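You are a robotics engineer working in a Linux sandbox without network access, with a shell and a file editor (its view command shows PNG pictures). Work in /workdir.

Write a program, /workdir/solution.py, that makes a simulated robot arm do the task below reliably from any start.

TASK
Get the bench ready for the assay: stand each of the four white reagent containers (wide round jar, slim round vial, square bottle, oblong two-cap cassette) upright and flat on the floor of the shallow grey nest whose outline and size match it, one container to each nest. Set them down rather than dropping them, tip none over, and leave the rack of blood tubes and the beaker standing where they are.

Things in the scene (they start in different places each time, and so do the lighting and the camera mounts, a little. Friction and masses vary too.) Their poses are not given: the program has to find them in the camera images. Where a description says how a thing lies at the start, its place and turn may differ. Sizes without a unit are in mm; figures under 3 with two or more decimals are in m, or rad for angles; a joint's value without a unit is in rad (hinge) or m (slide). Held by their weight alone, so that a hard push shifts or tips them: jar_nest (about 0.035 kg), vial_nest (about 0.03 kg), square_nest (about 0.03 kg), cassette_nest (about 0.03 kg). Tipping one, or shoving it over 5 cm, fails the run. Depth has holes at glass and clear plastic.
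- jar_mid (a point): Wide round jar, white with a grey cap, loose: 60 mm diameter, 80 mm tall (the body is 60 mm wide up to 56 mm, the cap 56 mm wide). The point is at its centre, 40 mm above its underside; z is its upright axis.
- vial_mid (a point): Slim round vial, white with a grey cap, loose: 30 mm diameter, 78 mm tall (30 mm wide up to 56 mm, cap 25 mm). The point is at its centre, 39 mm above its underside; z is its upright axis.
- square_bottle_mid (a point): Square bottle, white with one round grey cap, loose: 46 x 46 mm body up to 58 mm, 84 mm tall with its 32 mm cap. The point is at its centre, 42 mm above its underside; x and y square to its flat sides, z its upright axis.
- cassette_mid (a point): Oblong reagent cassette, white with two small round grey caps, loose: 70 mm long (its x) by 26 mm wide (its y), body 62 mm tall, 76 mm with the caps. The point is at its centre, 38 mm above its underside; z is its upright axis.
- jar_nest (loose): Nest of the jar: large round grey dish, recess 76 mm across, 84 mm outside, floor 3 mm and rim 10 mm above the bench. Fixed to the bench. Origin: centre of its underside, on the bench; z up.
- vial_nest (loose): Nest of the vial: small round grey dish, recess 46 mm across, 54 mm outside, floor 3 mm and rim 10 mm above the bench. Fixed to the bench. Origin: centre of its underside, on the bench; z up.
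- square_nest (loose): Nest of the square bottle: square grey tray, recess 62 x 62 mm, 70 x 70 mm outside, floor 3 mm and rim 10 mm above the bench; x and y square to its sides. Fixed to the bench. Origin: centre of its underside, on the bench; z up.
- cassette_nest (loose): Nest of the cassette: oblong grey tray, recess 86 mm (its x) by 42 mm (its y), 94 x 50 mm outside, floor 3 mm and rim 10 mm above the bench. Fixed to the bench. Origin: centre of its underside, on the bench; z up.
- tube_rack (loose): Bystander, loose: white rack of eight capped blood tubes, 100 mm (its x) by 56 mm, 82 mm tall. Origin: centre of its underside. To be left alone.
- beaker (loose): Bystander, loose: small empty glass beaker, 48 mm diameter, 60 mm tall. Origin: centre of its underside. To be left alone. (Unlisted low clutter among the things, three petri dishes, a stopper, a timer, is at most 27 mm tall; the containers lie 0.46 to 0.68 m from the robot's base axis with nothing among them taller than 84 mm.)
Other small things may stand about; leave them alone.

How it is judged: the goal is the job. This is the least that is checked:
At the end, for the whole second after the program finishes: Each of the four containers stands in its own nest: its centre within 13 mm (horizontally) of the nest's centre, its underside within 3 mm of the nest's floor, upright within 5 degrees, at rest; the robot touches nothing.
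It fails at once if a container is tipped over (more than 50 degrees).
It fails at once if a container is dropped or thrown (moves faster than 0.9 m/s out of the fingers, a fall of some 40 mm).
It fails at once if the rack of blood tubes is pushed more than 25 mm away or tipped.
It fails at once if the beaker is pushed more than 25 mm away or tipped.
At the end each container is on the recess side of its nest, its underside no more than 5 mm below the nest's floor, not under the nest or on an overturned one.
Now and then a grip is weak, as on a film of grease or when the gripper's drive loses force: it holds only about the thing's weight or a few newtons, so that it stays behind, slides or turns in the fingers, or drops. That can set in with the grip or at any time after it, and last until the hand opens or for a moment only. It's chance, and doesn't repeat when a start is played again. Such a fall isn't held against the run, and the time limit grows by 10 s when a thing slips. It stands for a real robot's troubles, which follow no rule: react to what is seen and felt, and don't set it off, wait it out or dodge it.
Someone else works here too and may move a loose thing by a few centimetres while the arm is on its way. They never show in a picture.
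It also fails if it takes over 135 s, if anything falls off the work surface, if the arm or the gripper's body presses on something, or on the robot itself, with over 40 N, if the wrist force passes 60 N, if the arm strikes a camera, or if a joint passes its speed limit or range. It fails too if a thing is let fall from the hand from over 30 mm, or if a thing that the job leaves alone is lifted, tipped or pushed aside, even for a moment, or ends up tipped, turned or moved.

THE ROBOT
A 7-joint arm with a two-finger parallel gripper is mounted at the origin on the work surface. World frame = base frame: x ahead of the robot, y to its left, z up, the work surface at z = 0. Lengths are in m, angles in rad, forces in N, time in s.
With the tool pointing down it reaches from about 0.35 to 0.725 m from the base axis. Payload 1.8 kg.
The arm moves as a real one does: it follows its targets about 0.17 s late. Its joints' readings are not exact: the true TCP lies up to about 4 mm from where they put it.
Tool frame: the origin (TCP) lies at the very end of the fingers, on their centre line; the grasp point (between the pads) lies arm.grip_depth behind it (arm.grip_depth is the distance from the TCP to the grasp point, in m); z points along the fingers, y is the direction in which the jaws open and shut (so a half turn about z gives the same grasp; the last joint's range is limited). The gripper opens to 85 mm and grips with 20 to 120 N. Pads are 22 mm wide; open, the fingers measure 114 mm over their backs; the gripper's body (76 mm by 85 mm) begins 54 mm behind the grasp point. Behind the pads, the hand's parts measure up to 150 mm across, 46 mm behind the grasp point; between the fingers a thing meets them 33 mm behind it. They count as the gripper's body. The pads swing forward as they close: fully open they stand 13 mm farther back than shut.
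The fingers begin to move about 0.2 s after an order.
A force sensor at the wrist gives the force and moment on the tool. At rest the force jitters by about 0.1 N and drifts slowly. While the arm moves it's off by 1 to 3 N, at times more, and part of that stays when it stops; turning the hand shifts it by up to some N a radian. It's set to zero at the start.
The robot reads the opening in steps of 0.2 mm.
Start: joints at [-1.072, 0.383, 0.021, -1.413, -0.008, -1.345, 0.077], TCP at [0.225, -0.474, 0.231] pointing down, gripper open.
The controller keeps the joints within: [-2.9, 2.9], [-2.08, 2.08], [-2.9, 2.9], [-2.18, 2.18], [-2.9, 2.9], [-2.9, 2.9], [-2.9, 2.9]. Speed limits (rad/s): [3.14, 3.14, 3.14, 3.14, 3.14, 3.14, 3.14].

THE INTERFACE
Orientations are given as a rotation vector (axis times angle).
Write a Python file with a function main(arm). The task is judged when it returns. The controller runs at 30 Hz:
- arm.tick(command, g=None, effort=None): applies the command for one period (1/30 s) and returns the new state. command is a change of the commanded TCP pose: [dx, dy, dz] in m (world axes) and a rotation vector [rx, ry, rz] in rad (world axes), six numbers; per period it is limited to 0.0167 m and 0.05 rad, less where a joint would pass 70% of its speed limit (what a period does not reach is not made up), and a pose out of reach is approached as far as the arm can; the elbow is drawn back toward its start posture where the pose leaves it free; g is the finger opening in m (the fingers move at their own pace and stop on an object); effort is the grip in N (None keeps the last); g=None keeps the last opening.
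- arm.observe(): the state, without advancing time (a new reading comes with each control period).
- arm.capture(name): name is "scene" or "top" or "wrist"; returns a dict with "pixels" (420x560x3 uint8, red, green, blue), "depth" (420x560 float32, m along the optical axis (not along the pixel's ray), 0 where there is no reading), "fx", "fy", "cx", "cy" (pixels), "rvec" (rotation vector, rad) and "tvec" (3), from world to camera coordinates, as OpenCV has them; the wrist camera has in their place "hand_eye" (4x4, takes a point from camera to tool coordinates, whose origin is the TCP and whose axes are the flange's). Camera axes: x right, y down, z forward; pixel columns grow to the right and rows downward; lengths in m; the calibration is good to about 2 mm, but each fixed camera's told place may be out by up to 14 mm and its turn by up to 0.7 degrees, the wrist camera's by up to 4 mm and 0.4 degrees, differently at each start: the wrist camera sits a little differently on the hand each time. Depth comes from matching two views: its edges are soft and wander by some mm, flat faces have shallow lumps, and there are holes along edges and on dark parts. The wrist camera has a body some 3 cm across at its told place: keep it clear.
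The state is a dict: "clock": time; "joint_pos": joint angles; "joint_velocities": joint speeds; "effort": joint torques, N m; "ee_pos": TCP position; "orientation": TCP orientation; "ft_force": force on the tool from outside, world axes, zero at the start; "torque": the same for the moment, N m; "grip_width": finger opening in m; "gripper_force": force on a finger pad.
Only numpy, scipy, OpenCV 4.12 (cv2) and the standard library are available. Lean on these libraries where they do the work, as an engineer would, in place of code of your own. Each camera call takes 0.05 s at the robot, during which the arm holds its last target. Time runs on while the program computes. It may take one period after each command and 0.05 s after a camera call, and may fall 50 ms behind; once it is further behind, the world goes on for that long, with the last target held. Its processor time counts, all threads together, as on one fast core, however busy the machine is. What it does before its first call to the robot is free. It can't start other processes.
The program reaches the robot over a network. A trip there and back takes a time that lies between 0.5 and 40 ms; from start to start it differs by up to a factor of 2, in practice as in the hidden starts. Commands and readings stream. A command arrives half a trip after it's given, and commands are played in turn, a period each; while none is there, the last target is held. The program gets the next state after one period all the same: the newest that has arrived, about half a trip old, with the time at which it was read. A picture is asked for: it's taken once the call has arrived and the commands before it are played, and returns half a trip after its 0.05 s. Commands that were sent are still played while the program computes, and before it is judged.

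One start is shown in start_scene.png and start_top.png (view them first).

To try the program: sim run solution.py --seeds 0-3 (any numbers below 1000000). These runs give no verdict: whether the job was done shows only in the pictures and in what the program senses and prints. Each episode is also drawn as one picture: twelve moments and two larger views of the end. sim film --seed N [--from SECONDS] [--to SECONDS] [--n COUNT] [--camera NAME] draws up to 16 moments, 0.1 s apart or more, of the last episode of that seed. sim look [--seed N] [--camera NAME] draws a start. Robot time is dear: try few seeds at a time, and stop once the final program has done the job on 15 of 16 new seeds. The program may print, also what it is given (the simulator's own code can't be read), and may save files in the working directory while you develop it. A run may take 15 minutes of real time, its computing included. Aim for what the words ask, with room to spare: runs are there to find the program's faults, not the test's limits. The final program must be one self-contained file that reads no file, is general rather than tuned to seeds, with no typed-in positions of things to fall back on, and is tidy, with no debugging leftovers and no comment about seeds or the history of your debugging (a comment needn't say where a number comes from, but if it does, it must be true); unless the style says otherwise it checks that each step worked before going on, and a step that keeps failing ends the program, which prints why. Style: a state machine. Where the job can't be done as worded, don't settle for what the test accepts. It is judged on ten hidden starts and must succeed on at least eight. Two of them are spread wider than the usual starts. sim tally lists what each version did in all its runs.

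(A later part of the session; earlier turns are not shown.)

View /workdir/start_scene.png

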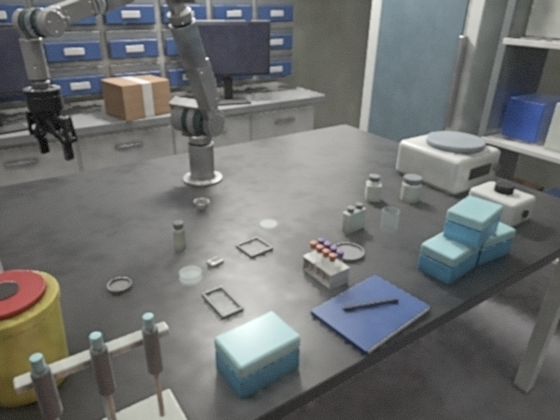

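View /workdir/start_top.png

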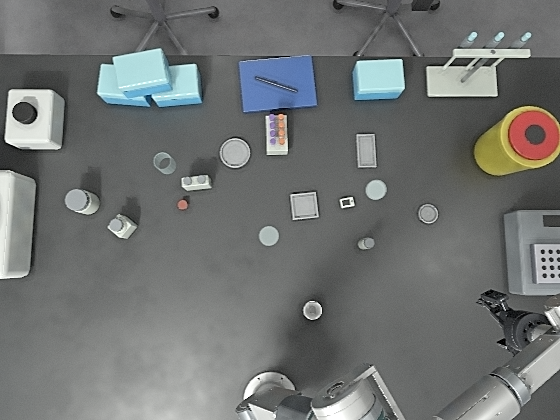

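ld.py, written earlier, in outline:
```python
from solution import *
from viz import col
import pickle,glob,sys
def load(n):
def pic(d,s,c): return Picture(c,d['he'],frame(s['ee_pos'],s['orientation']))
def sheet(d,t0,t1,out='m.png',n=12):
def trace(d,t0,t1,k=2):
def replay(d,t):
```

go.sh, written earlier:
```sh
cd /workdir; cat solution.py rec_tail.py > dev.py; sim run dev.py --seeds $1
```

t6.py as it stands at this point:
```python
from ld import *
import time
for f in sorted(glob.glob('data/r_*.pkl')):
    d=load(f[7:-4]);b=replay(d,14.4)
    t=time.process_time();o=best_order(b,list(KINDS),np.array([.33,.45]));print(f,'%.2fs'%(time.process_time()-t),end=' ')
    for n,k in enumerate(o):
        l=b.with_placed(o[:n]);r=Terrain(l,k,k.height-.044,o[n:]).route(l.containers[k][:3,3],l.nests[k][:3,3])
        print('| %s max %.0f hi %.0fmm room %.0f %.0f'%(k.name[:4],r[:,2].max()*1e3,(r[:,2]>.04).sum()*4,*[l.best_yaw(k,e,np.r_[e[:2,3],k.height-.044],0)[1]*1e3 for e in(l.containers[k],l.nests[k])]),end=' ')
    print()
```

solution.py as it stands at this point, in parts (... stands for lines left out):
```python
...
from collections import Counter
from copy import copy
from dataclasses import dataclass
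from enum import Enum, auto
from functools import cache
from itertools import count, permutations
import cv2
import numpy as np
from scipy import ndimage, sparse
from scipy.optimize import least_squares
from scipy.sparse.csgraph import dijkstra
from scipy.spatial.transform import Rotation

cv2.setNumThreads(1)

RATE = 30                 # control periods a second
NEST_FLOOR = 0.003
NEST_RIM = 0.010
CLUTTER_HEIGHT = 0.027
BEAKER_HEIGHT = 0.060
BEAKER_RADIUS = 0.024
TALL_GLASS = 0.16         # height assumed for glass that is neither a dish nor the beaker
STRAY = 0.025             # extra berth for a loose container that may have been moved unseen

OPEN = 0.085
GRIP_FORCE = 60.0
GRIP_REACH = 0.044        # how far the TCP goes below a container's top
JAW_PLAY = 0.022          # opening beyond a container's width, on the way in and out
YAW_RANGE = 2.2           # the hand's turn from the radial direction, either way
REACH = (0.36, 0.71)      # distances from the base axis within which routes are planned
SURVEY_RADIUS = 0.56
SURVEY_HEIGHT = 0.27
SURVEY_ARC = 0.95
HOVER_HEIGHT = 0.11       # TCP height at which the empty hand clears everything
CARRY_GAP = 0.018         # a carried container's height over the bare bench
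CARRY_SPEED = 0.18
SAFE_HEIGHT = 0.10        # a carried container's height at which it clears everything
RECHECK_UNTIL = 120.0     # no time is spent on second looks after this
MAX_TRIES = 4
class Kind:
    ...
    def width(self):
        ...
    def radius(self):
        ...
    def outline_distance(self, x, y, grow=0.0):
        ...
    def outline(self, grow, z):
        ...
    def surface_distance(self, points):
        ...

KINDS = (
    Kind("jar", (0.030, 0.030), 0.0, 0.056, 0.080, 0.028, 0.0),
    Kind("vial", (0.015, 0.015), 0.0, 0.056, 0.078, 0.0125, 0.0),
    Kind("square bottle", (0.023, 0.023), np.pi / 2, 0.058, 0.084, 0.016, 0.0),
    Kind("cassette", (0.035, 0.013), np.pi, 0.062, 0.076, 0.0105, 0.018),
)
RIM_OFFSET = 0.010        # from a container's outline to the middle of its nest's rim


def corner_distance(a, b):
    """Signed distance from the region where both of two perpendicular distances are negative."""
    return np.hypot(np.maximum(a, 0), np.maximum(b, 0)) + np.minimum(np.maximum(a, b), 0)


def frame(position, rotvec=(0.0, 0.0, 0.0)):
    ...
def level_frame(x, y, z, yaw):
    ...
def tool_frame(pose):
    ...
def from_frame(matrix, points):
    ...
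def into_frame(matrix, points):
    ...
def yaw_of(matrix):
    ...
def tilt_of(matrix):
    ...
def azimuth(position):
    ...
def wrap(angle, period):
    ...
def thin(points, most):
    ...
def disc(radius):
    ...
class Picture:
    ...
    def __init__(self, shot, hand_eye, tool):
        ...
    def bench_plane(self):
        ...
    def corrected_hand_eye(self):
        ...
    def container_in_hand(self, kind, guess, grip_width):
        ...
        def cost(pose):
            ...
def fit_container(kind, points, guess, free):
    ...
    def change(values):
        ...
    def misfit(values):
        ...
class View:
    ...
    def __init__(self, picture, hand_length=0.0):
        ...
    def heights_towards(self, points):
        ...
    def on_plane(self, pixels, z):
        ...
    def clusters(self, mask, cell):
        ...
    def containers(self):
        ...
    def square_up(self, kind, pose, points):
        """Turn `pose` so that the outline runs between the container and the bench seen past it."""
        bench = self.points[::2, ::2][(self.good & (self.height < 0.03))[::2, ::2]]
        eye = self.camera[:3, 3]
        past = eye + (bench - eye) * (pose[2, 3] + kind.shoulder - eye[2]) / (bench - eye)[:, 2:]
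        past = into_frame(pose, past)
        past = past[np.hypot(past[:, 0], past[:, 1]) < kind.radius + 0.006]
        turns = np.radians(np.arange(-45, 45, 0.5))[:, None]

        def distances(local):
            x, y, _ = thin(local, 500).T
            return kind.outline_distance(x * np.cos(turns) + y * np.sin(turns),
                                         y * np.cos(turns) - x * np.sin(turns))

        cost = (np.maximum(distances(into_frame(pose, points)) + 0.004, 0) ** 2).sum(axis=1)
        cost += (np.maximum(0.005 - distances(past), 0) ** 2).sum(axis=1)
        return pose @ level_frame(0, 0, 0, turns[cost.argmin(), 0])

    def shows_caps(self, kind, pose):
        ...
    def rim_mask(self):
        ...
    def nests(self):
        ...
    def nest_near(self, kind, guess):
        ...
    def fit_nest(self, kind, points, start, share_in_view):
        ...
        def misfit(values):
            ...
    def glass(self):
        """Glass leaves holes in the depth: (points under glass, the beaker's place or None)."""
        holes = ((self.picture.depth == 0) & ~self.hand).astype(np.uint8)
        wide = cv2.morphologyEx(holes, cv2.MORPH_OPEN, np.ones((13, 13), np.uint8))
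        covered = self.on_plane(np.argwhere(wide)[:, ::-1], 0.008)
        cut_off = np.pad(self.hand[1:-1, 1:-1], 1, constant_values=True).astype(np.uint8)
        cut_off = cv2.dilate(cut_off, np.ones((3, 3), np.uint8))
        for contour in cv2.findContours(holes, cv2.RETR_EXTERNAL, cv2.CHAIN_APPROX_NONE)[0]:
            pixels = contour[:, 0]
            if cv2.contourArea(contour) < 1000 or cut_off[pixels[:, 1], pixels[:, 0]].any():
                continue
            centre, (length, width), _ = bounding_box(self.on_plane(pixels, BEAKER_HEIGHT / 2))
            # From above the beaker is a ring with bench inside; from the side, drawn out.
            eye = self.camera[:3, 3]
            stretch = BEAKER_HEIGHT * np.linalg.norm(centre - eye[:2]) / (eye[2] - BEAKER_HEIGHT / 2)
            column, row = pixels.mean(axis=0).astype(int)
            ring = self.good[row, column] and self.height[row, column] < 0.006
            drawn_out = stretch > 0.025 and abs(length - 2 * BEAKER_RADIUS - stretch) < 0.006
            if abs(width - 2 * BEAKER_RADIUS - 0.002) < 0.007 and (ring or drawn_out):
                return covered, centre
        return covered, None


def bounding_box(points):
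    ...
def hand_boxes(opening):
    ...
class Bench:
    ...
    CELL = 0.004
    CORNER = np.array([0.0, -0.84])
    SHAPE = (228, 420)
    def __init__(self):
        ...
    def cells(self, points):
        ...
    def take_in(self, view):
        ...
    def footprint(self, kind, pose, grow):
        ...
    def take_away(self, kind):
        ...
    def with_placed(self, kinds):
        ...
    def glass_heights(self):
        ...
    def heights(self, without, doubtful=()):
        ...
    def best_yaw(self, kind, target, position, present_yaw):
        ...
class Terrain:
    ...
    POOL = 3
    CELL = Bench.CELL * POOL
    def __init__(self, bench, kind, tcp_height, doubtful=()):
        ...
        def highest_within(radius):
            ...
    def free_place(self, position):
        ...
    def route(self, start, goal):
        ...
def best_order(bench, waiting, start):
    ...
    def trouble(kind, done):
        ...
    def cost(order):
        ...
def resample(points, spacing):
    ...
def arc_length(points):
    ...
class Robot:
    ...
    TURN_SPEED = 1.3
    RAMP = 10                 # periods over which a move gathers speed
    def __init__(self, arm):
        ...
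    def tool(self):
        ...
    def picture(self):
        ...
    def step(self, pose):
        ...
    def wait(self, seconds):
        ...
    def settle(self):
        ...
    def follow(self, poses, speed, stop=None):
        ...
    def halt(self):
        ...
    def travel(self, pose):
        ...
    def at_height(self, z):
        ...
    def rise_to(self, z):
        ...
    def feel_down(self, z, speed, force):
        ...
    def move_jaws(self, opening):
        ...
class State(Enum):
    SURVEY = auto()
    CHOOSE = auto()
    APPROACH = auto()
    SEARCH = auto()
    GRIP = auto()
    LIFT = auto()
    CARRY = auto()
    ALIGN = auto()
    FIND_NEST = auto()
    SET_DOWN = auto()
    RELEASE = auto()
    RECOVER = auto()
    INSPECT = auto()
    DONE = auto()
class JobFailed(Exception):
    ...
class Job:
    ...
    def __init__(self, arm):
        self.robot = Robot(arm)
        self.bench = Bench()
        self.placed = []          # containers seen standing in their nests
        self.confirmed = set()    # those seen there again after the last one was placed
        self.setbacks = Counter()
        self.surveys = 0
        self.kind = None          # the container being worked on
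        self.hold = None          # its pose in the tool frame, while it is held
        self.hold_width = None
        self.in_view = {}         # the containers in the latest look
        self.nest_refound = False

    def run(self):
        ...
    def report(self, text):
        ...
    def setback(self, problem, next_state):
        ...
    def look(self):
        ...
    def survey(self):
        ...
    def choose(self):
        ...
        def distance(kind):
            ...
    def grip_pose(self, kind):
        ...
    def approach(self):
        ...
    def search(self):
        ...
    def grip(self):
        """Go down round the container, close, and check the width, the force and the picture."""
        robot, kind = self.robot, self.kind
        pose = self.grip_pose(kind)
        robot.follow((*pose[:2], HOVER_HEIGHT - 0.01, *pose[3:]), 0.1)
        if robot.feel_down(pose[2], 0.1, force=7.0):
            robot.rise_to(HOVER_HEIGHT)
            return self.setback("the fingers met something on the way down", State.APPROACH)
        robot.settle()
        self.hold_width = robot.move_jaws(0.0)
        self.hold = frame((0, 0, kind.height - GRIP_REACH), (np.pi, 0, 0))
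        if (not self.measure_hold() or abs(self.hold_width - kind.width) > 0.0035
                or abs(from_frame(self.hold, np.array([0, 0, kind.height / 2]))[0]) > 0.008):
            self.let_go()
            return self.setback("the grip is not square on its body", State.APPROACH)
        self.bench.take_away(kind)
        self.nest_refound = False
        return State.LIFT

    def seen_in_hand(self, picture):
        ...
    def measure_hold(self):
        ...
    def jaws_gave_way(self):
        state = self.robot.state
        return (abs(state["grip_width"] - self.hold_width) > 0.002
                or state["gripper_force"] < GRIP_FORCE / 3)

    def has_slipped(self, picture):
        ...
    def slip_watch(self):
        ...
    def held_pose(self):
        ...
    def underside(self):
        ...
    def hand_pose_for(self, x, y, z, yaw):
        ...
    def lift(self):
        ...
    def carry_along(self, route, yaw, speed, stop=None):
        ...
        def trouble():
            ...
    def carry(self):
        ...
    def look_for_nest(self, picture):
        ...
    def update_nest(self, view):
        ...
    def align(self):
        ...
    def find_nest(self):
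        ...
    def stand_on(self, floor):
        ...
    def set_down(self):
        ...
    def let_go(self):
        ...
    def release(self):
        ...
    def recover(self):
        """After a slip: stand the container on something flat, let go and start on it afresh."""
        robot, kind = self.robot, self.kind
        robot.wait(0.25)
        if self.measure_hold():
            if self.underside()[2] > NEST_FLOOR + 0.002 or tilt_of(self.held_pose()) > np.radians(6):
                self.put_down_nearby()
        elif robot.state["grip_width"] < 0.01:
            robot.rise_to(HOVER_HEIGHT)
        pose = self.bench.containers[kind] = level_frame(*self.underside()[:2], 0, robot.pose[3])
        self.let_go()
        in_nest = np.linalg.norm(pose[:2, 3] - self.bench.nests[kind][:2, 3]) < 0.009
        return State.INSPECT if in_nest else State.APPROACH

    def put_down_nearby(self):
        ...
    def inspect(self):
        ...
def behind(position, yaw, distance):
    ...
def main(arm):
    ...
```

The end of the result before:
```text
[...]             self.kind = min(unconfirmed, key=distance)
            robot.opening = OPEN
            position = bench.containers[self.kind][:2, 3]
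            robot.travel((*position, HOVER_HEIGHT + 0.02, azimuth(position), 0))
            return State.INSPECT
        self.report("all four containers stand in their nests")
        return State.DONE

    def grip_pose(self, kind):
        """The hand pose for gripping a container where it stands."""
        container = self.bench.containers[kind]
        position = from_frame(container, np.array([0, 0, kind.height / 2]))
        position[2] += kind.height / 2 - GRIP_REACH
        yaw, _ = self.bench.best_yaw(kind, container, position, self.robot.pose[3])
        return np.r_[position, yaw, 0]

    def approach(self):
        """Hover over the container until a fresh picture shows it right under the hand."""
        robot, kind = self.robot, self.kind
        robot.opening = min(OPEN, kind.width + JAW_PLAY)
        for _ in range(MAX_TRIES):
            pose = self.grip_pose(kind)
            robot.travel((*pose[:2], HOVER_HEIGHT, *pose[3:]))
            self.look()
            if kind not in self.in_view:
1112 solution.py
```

```bash
cd /workdir; python3 - <<'E'
s=open('solution.py').read()
def rep(a,b):
    global s
    assert s.count(a)==1,(s.count(a),a)
    s=s.replace(a,b)
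rep("GRIP_FORCE / 3","GRIP_FORCE / 2")
rep('''        robot.follow((*pose[:2], HOVER_HEIGHT - 0.01, *pose[3:]), 0.1)
''','''        robot.follow((*pose[:2], HOVER_HEIGHT - 0.01, *pose[3:]), 0.1)
        robot.wait(0.2)
        self.look()
        if kind not in self.in_view or np.linalg.norm(self.grip_pose(kind)[:2] - pose[:2]) > 0.005:
            return self.setback("moved just before the grip", State.APPROACH)
''')
rep('''            eye = self.camera[:3, 3]
            stretch = BEAKER_HEIGHT * np.linalg.norm(centre - eye[:2]) / (eye[2] - BEAKER_HEIGHT / 2)
''','''            sight = self.camera[:3, 3] - np.r_[centre, BEAKER_HEIGHT / 2]
            stretch = BEAKER_HEIGHT * np.hypot(*sight[:2]) / sight[2]
''')
rep('''            if self.underside()[2] > NEST_FLOOR + 0.002 or tilt_of(self.held_pose()) > np.radians(6):
''','''            held = self.held_pose()
            if held[2, 3] > NEST_FLOOR + 0.002 or tilt_of(held) > np.radians(6):
''')
rep("RIM_OFFSET = 0.010        # from a container's outline to the middle of its nest's rim\n","")
rep("NEST_RIM = 0.010\n","NEST_RIM = 0.010\nRIM_OFFSET = 0.010        # from a container's outline to the middle of its nest's rim\n")
rep("        self.nest_refound = False\n\n    def run","        self.nest_refound = False  # whether FIND_NEST has located the nest since the last grip\n\n    def run")
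open('solution.py','w').write(s)
E
python3 -c "
from ld import *
for f in sorted(glob.glob('data/r_*.pkl'))[:6]:
    d=pickle.load(open(f,'rb'));ev=d['ev'];m=[]
    for a,b in zip(ev,ev[1:]):
        if a[1].split()[0] in('lift','carry','align'): m.append(min([s['gripper_force'] for s,_,_ in d['log'] if a[0]<s['clock']<=b[0]]+[99]))
    print(np.sort(m)[:3])
"; sim run solution.py --seeds 100-105
```

```text
[59.1 59.1 59.1]
[59.1 59.1 59.1]
[59.  59.1 59.1]
[ 3.8 59.1 59.1]
[45.  45.  59.1]
[59.  59.1 59.2]
seed 100: ran (97.82 s, 1.37 s of it while the program computed)
  peaks (forces smoothed over 0.04 s; joint_speed as a share of its limit): {'wrist_N': 10.73, 'joint_speed': 0.49}
  printed:
      27.7 s  jar: seated 0.7 mm off centre, underside at 2.9 mm, tilt 0.2 deg
      33.5 s  cassette: slipped in the fingers
      39.2 s  cassette: slipped or was knocked on the way
      55.7 s  cassette: seated 0.8 mm off centre, underside at 2.8 mm, tilt 0.4 deg
      71.0 s  square bottle: seated 0.4 mm off centre, underside at 2.8 mm, tilt 0.1 deg
      77.5 s  vial: slipped in the fingers
      89.8 s  vial: seated 1.1 mm off centre, underside at 2.8 mm, tilt 0.9 deg
      91.4 s  square bottle: seated 1.8 mm off centre, underside at 2.8 mm, tilt 0.2 deg
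      94.3 s  jar: seated 1.0 mm off centre, underside at 2.9 mm, tilt 0.2 deg
      96.5 s  cassette: seated 0.8 mm off centre, underside at 2.9 mm, tilt 0.4 deg
      96.5 s  all four containers stand in their nests
seed 101: ran (72.46 s, 1.45 s of it while the program computed)
  peaks (forces smoothed over 0.04 s; joint_speed as a share of its limit): {'wrist_N': 8.57, 'joint_speed': 0.39}
  printed:
      30.5 s  vial: seated 1.2 mm off centre, underside at 2.9 mm, tilt 0.3 deg
      42.0 s  jar: seated 1.8 mm off centre, underside at 3.1 mm, tilt 0.1 deg
      56.2 s  cassette: seated 0.4 mm off centre, underside at 2.9 mm, tilt 0.3 deg
      65.9 s  square bottle: seated 1.0 mm off centre, underside at 2.9 mm, tilt 0.2 deg
      67.4 s  vial: seated 1.9 mm off centre, underside at 2.9 mm, tilt 0.5 deg
      69.2 s  cassette: seated 0.5 mm off centre, underside at 2.9 mm, tilt 0.5 deg
      71.1 s  jar: seated 1.7 mm off centre, underside at 3.1 mm, tilt 0.1 deg
      71.1 s  all four containers stand in their nests
seed 102: ran (79.17 s, 1.36 s of it while the program computed)
  peaks (forces smoothed over 0.04 s; joint_speed as a share of its limit): {'wrist_N': 10.21, 'joint_speed': 0.35}; upsets: ['jar was moved 26 mm at 43.7 s']
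  printed:
      19.7 s  vial: slipped in the fingers
      31.8 s  vial: seated 2.5 mm off centre, underside at 2.6 mm, tilt 1.4 deg
      43.0 s  square bottle: seated 2.4 mm off centre, underside at 2.6 mm, tilt 0.2 deg
      59.1 s  jar: seated 0.6 mm off centre, underside at 2.8 mm, tilt 0.1 deg
      71.1 s  cassette: seated 1.9 mm off centre, underside at 2.7 mm, tilt 0.3 deg
      74.3 s  square bottle: seated 1.2 mm off centre, underside at 2.7 mm, tilt 0.2 deg
      75.7 s  jar: seated 1.0 mm off centre, underside at 2.8 mm, tilt 0.3 deg
      77.8 s  vial: seated 2.1 mm off centre, underside at 2.6 mm, tilt 1.3 deg
      77.8 s  all four containers stand in their nests
seed 103: ran (78.64 s, 1.35 s of it while the program computed)
  peaks (forces smoothed over 0.04 s; joint_speed as a share of its limit): {'wrist_N': 11.94, 'joint_speed': 0.54}; upsets: ['jar was moved 18 mm at 34.4 s']
  printed:
      27.1 s  vial: seated 0.4 mm off centre, underside at 2.8 mm, tilt 0.8 deg
      40.6 s  square bottle: seated 0.6 mm off centre, underside at 2.8 mm, tilt 0.1 deg
      50.8 s  cassette: seated 1.2 mm off centre, underside at 2.9 mm, tilt 0.9 deg
      66.8 s  jar: seated 1.0 mm off centre, underside at 3.0 mm, tilt 0.3 deg
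      70.8 s  vial: seated 0.6 mm off centre, underside at 2.9 mm, tilt 1.2 deg
      74.6 s  square bottle: seated 0.6 mm off centre, underside at 2.8 mm, tilt 0.6 deg
      77.3 s  cassette: seated 0.4 mm off centre, underside at 2.8 mm, tilt 0.1 deg
      77.3 s  all four containers stand in their nests
seed 104: ran (76.45 s, 1.32 s of it while the program computed)
  peaks (forces smoothed over 0.04 s; joint_speed as a share of its limit): {'wrist_N': 10.32, 'joint_speed': 0.51}
  printed:
      27.3 s  jar: seated 1.4 mm off centre, underside at 3.1 mm, tilt 0.1 deg
      40.0 s  vial: seated 1.1 mm off centre, underside at 2.9 mm, tilt 0.9 deg
      57.2 s  cassette: seated 0.9 mm off centre, underside at 3.0 mm, tilt 0.1 deg
      67.4 s  square bottle: seated 0.4 mm off centre, underside at 3.0 mm, tilt 0.2 deg
      69.1 s  cassette: seated 0.1 mm off centre, underside at 3.0 mm, tilt 0.2 deg
      72.9 s  vial: seated 1.4 mm off centre, underside at 2.9 mm, tilt 0.8 deg
      75.1 s  jar: seated 2.1 mm off centre, underside at 3.1 mm, tilt 0.1 deg
      75.1 s  all four containers stand in their nests
seed 105: ran (79.44 s, 1.29 s of it while the program computed)
  peaks (forces smoothed over 0.04 s; joint_speed as a share of its limit): {'wrist_N': 9.0, 'joint_speed': 0.35}; upsets: ['jar was moved 29 mm at 38.9 s']
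  printed:
      29.4 s  vial: seated 0.5 mm off centre, underside at 3.0 mm, tilt 0.3 deg
      44.1 s  square bottle: seated 0.7 mm off centre, underside at 2.9 mm, tilt 0.2 deg
      58.2 s  jar: seated 0.1 mm off centre, underside at 3.1 mm, tilt 0.0 deg
      73.0 s  cassette: seated 0.4 mm off centre, underside at 2.9 mm, tilt 0.0 deg
      74.3 s  square bottle: seated 0.6 mm off centre, underside at 2.9 mm, tilt 0.5 deg
      75.8 s  jar: seated 0.6 mm off centre, underside at 3.1 mm, tilt 0.3 deg
      78.1 s  vial: seated 0.9 mm off centre, underside at 2.9 mm, tilt 0.3 deg
      78.1 s  all four containers stand in their nests
seed 100 drawn, picture: /workdir/pics/film_24_100.png
seed 101 drawn, picture: /workdir/pics/film_24_101.png
seed 102 drawn, picture: /workdir/pics/film_24_102.png
seed 103 drawn, picture: /workdir/pics/film_24_103.png
seed 104 drawn, picture: /workdir/pics/film_24_104.png
seed 105 drawn, picture: /workdir/pics/film_24_105.png
6 run
```

```bash
cd /workdir; sim tally; cat > ends.py <<'E'
import cv2,sys,glob,numpy as np,os
o=[]
for s in sys.argv[1:]:
    f=max(glob.glob(f'pics/film_*_{s}.png'),key=os.path.getmtime);im=cv2.imread(f)[675+70:675+330,660:1140];im=cv2.resize(im,None,fx=1.9,fy=1.9,interpolation=cv2.INTER_CUBIC);cv2.putText(im,s,(5,25),0,1,(0,255,255),2);o.append(im)
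if len(o)%2:o.append(o[0]*0)
cv2.imwrite('m.png',np.vstack([np.hstack(o[i:i+2]) for i in range(0,len(o),2)]))
E
python3 ends.py 100 101 102 103 104 105; sim film --seed 100 --from 32.6 --to 41.5 --n 16 --camera wrist
```

View /workdir/m.png

```text
version 1, probe.py: 1 runs, on seeds 0; peak wrist force 1 N, highest fall 0 mm, largest shift of a thing to be left alone 0 mm
version 2, probe.py: 3 runs, on seeds 0-2; peak wrist force 2 N, highest fall 0 mm, largest shift of a thing to be left alone 0 mm
version 3, dev.py: 2 runs, on seeds 0-1; peak wrist force 8 N, highest fall 0 mm, largest shift of a thing to be left alone 0 mm
version 4, dev.py: 6 runs, on seeds 2-7; peak wrist force 16 N, highest fall 0 mm, largest shift of a thing to be left alone 0 mm
version 5, inj.py: 3 runs, on seeds 7-9; peak wrist force 14 N, highest fall 52 mm, largest shift of a thing to be left alone 3 mm
version 6, inj.py: 3 runs, on seeds 10-12; peak wrist force 11 N, highest fall 12 mm, largest shift of a thing to be left alone 0 mm
version 7, solution.py as it stands: 6 runs, on seeds 100-105; peak wrist force 12 N, highest fall 0 mm, largest shift of a thing to be left alone 0 mm
picture: /workdir/pics/part_0_100.png
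```

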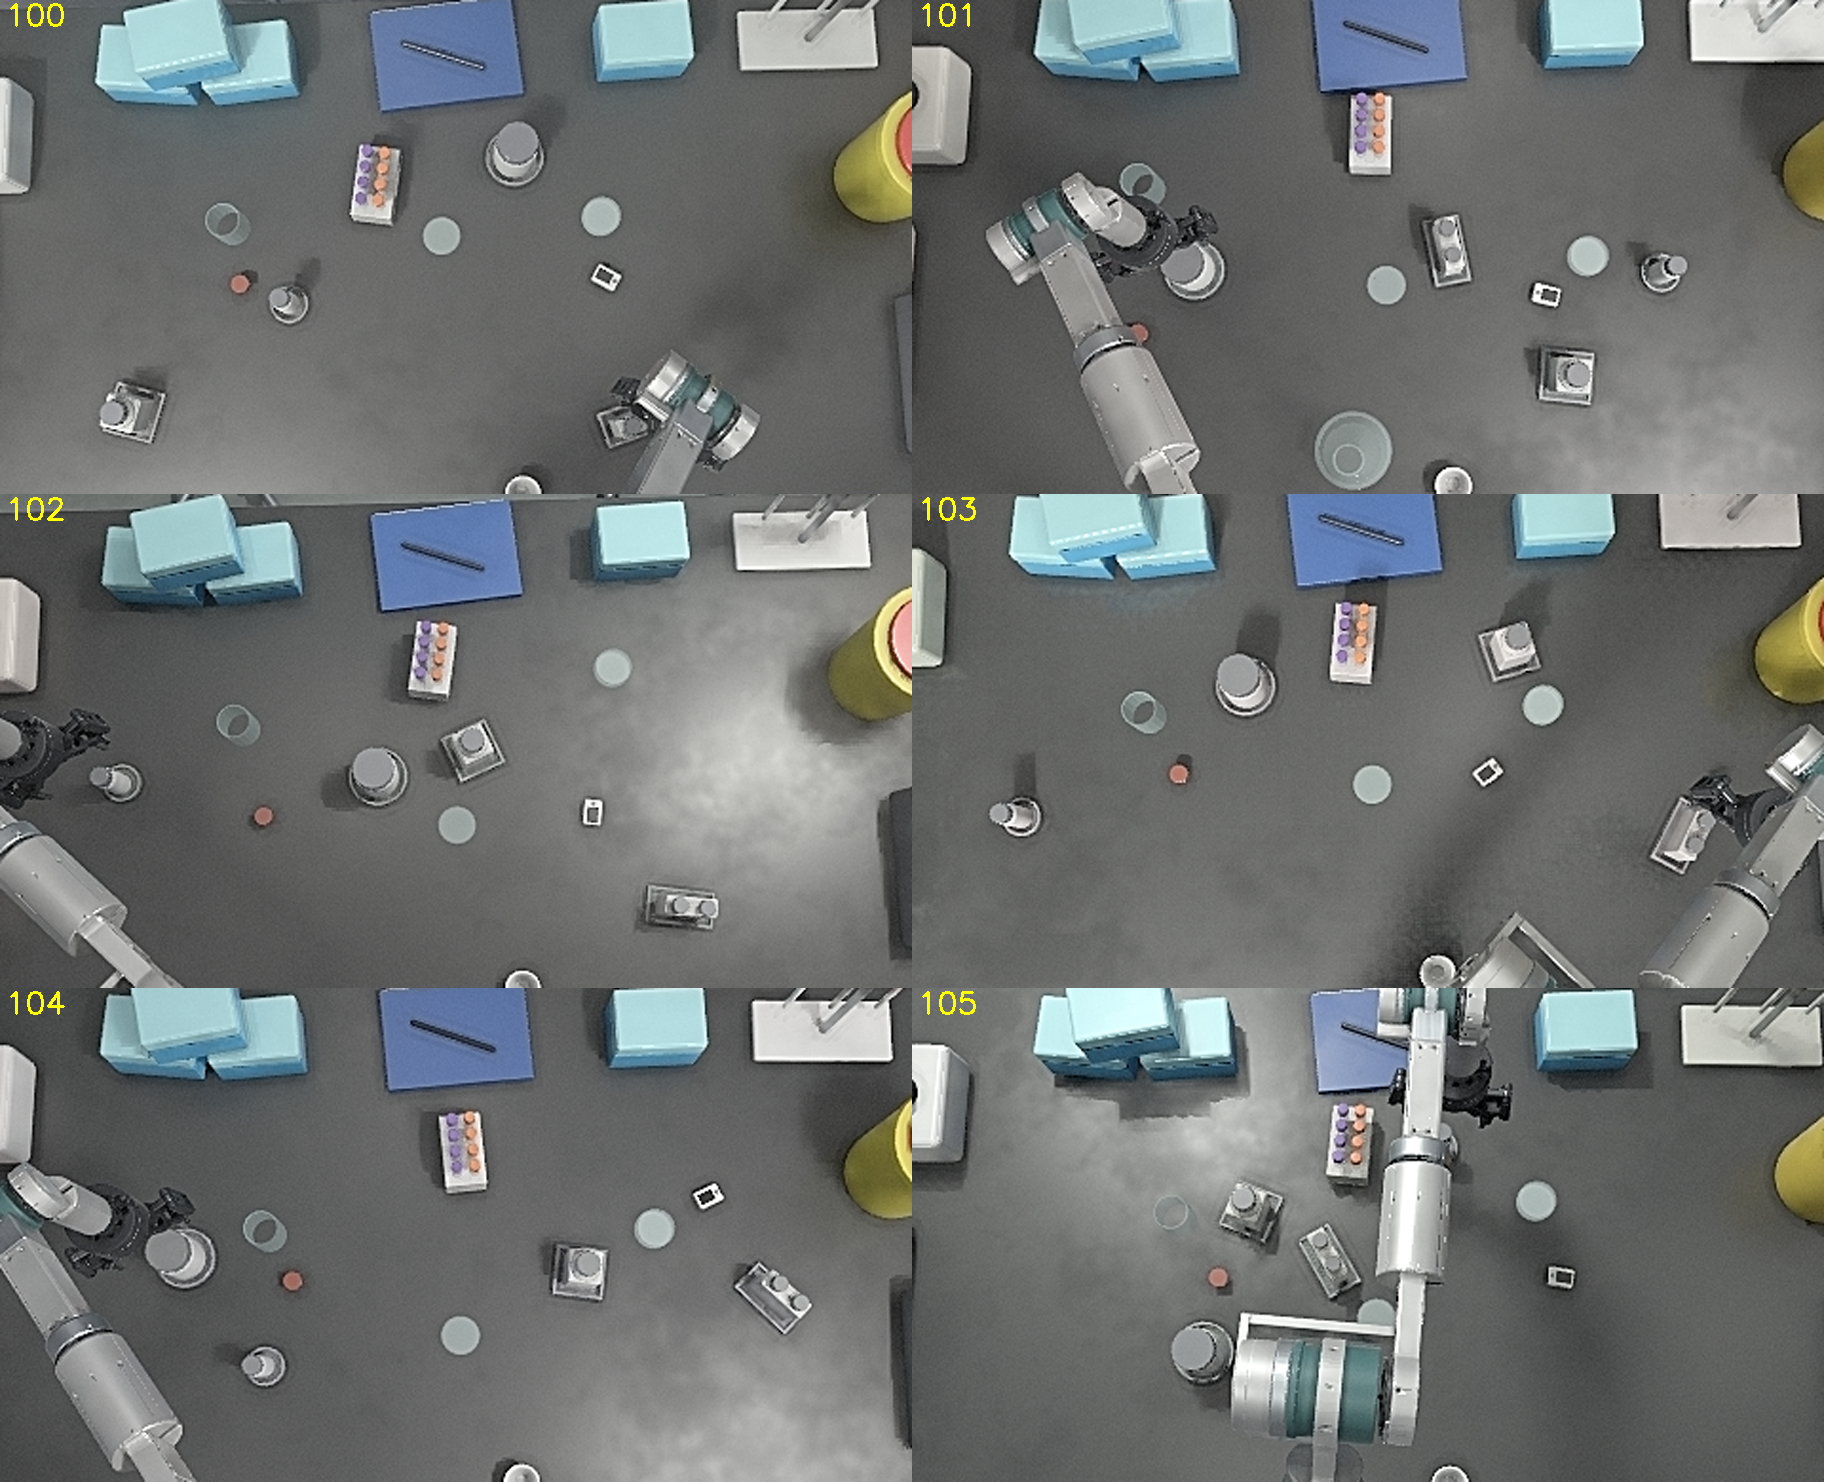

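View /workdir/pics/part_0_100.png

```bash
cd /workdir; sim run solution.py --seeds 106-110 | tee r2.txt | grep -v -e 'seated [0-2]\.' -e drawn -e printed
```

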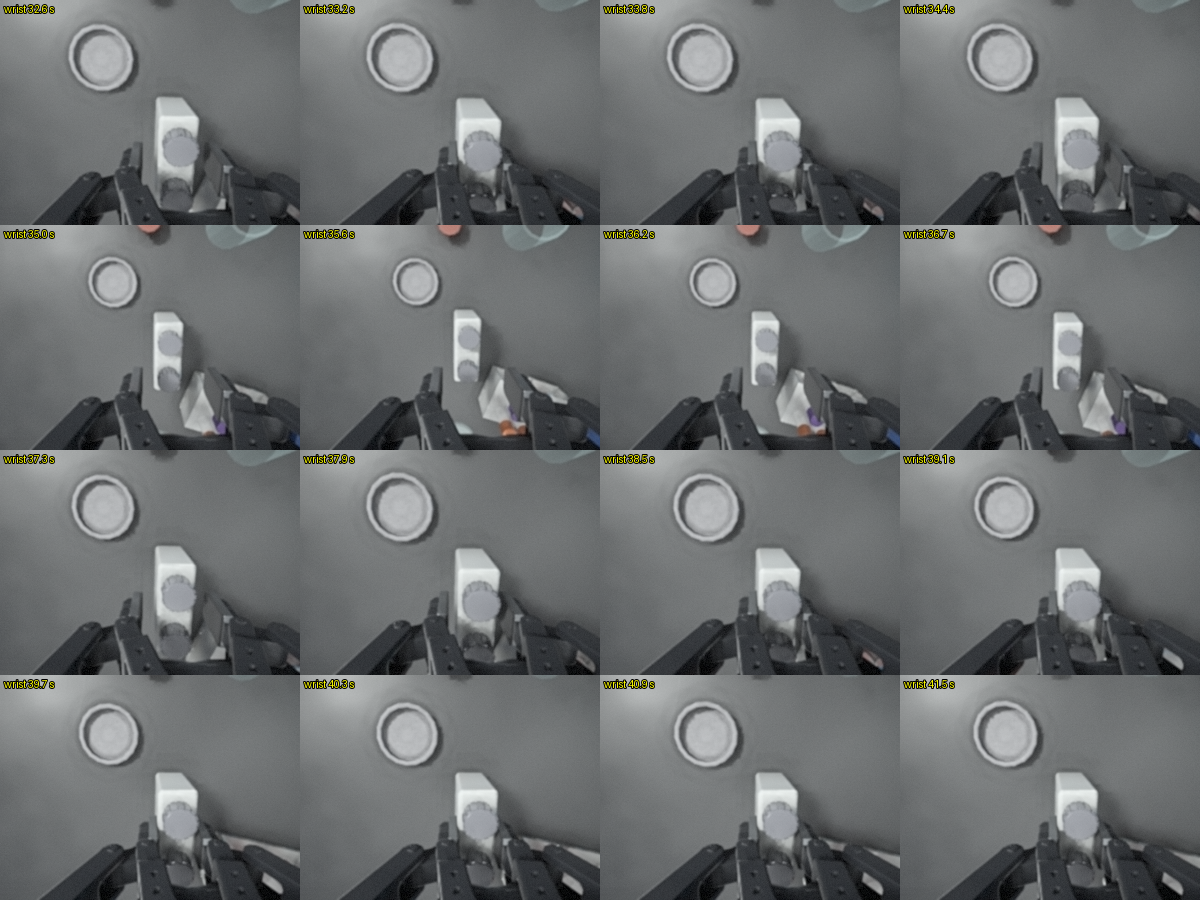

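```text
seed 106: ran (75.08 s, 1.56 s of it while the program computed)
  peaks (forces smoothed over 0.04 s; joint_speed as a share of its limit): {'wrist_N': 7.96, 'joint_speed': 0.48}
      73.7 s  all four containers stand in their nests
seed 107: ran (80.44 s, 1.52 s of it while the program computed)
  peaks (forces smoothed over 0.04 s; joint_speed as a share of its limit): {'wrist_N': 11.86, 'joint_speed': 0.36}
      35.2 s  square bottle: slipped in the fingers
      79.1 s  all four containers stand in their nests
seed 108: ran (87.98 s, 1.44 s of it while the program computed)
  peaks (forces smoothed over 0.04 s; joint_speed as a share of its limit): {'wrist_N': 6.78, 'joint_speed': 0.39}; upsets: ['jar was moved 27 mm at 17.3 s']
      65.5 s  vial: slipped or was knocked on the way
      86.6 s  all four containers stand in their nests
seed 109: ran (90.4 s, 1.42 s of it while the program computed)
  peaks (forces smoothed over 0.04 s; joint_speed as a share of its limit): {'wrist_N': 10.42, 'joint_speed': 0.5}
      23.1 s  vial: slipped or was knocked on the way
      89.0 s  all four containers stand in their nests
seed 110: ran (96.44 s, 1.5 s of it while the program computed)
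  peaks (forces smoothed over 0.04 s; joint_speed as a share of its limit): {'wrist_N': 10.79, 'joint_speed': 0.43}
      23.4 s  square bottle: slipped or was knocked on the way
      46.3 s  cassette: slipped or was knocked on the way
      95.1 s  all four containers stand in their nests
5 run
```

```bash
cd /workdir; sim run solution.py --seeds 111-115 | tee r3.txt | grep -v -e 'seated [0-2]\.' -e drawn -e printed; sim tally | tail -1; cat r2.txt r3.txt | grep seated | sed 's/.*seated //' | awk '{if($1>a)a=$1; if($10>t)t=$10; if(!lo||$7<lo)lo=$7; if($7>hi)hi=$7} END{print a,lo,hi,t}'; python3 ends.py 106 107 108 109 110 111 112 113 114 115; python3 -c "
import cv2;cv2.imwrite('m.png',cv2.resize(cv2.imread('m.png'),None,fx=.8,fy=.8,interpolation=3))"
```

View /workdir/m.png

```text
seed 111: ran (74.31 s, 1.49 s of it while the program computed)
  peaks (forces smoothed over 0.04 s; joint_speed as a share of its limit): {'wrist_N': 11.21, 'joint_speed': 0.47}
      73.0 s  all four containers stand in their nests
seed 112: ran (89.27 s, 1.37 s of it while the program computed)
  peaks (forces smoothed over 0.04 s; joint_speed as a share of its limit): {'wrist_N': 8.13, 'joint_speed': 0.41}
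      45.5 s  cassette: slipped in the fingers
      64.3 s  jar: slipped or was knocked on the way
      87.9 s  all four containers stand in their nests
seed 113: ran (74.94 s, 1.48 s of it while the program computed)
  peaks (forces smoothed over 0.04 s; joint_speed as a share of its limit): {'wrist_N': 9.16, 'joint_speed': 0.38}
      73.6 s  all four containers stand in their nests
seed 114: ran (75.38 s, 1.43 s of it while the program computed)
  peaks (forces smoothed over 0.04 s; joint_speed as a share of its limit): {'wrist_N': 7.62, 'joint_speed': 0.52}
      74.0 s  all four containers stand in their nests
seed 115: ran (85.23 s, 1.38 s of it while the program computed)
  peaks (forces smoothed over 0.04 s; joint_speed as a share of its limit): {'wrist_N': 10.04, 'joint_speed': 0.52}
      47.8 s  vial: slipped in the fingers
      52.6 s  vial: slipped in the fingers
      83.9 s  all four containers stand in their nests
5 run
version 7, solution.py as it stands: 16 runs, on seeds 100-115; peak wrist force 12 N, highest fall 0 mm, largest shift of a thing to be left alone 0 mm
2.8 2.4 3.1 1.3
```

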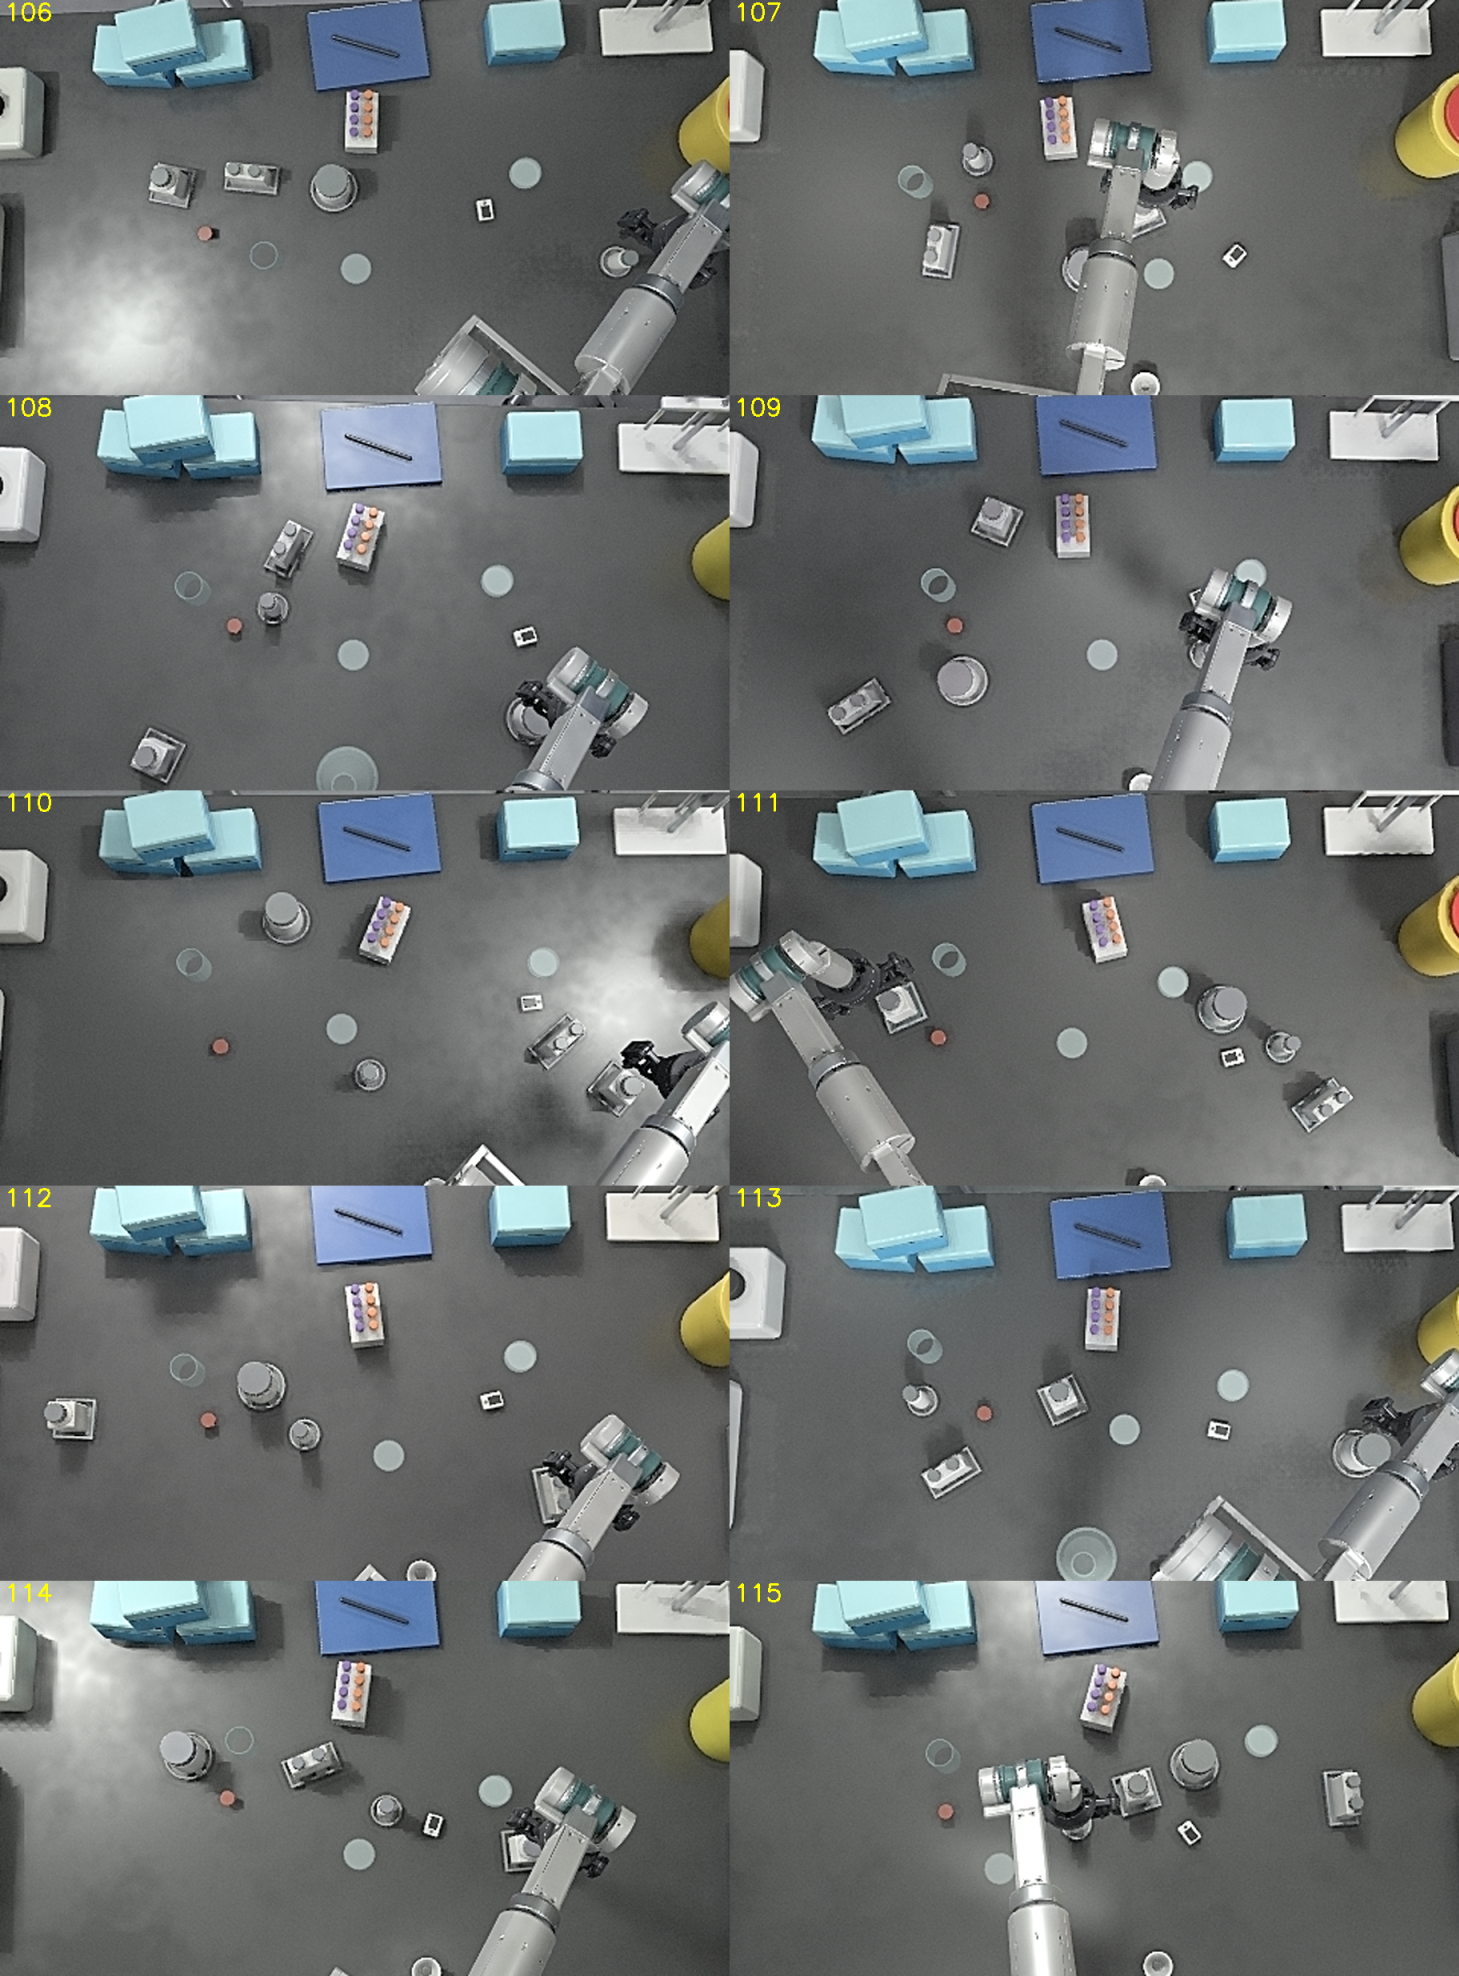

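```bash
cd /workdir; rm -rf data __pycache__ t?.py v1.py dev.py inj*.py rec_tail.py probe.py viz.py ld.py ends.py go.sh m*.png r?.txt; ls; grep -n -i -E 'seed|debug|pickle|open\(' solution.py; sim tally | tail -1
```

```text
pics
solution.py
start_scene.png
start_top.png
version 7, solution.py as it stands: 16 runs, on seeds 100-115; peak wrist force 12 N, highest fall 0 mm, largest shift of a thing to be left alone 0 mm
```

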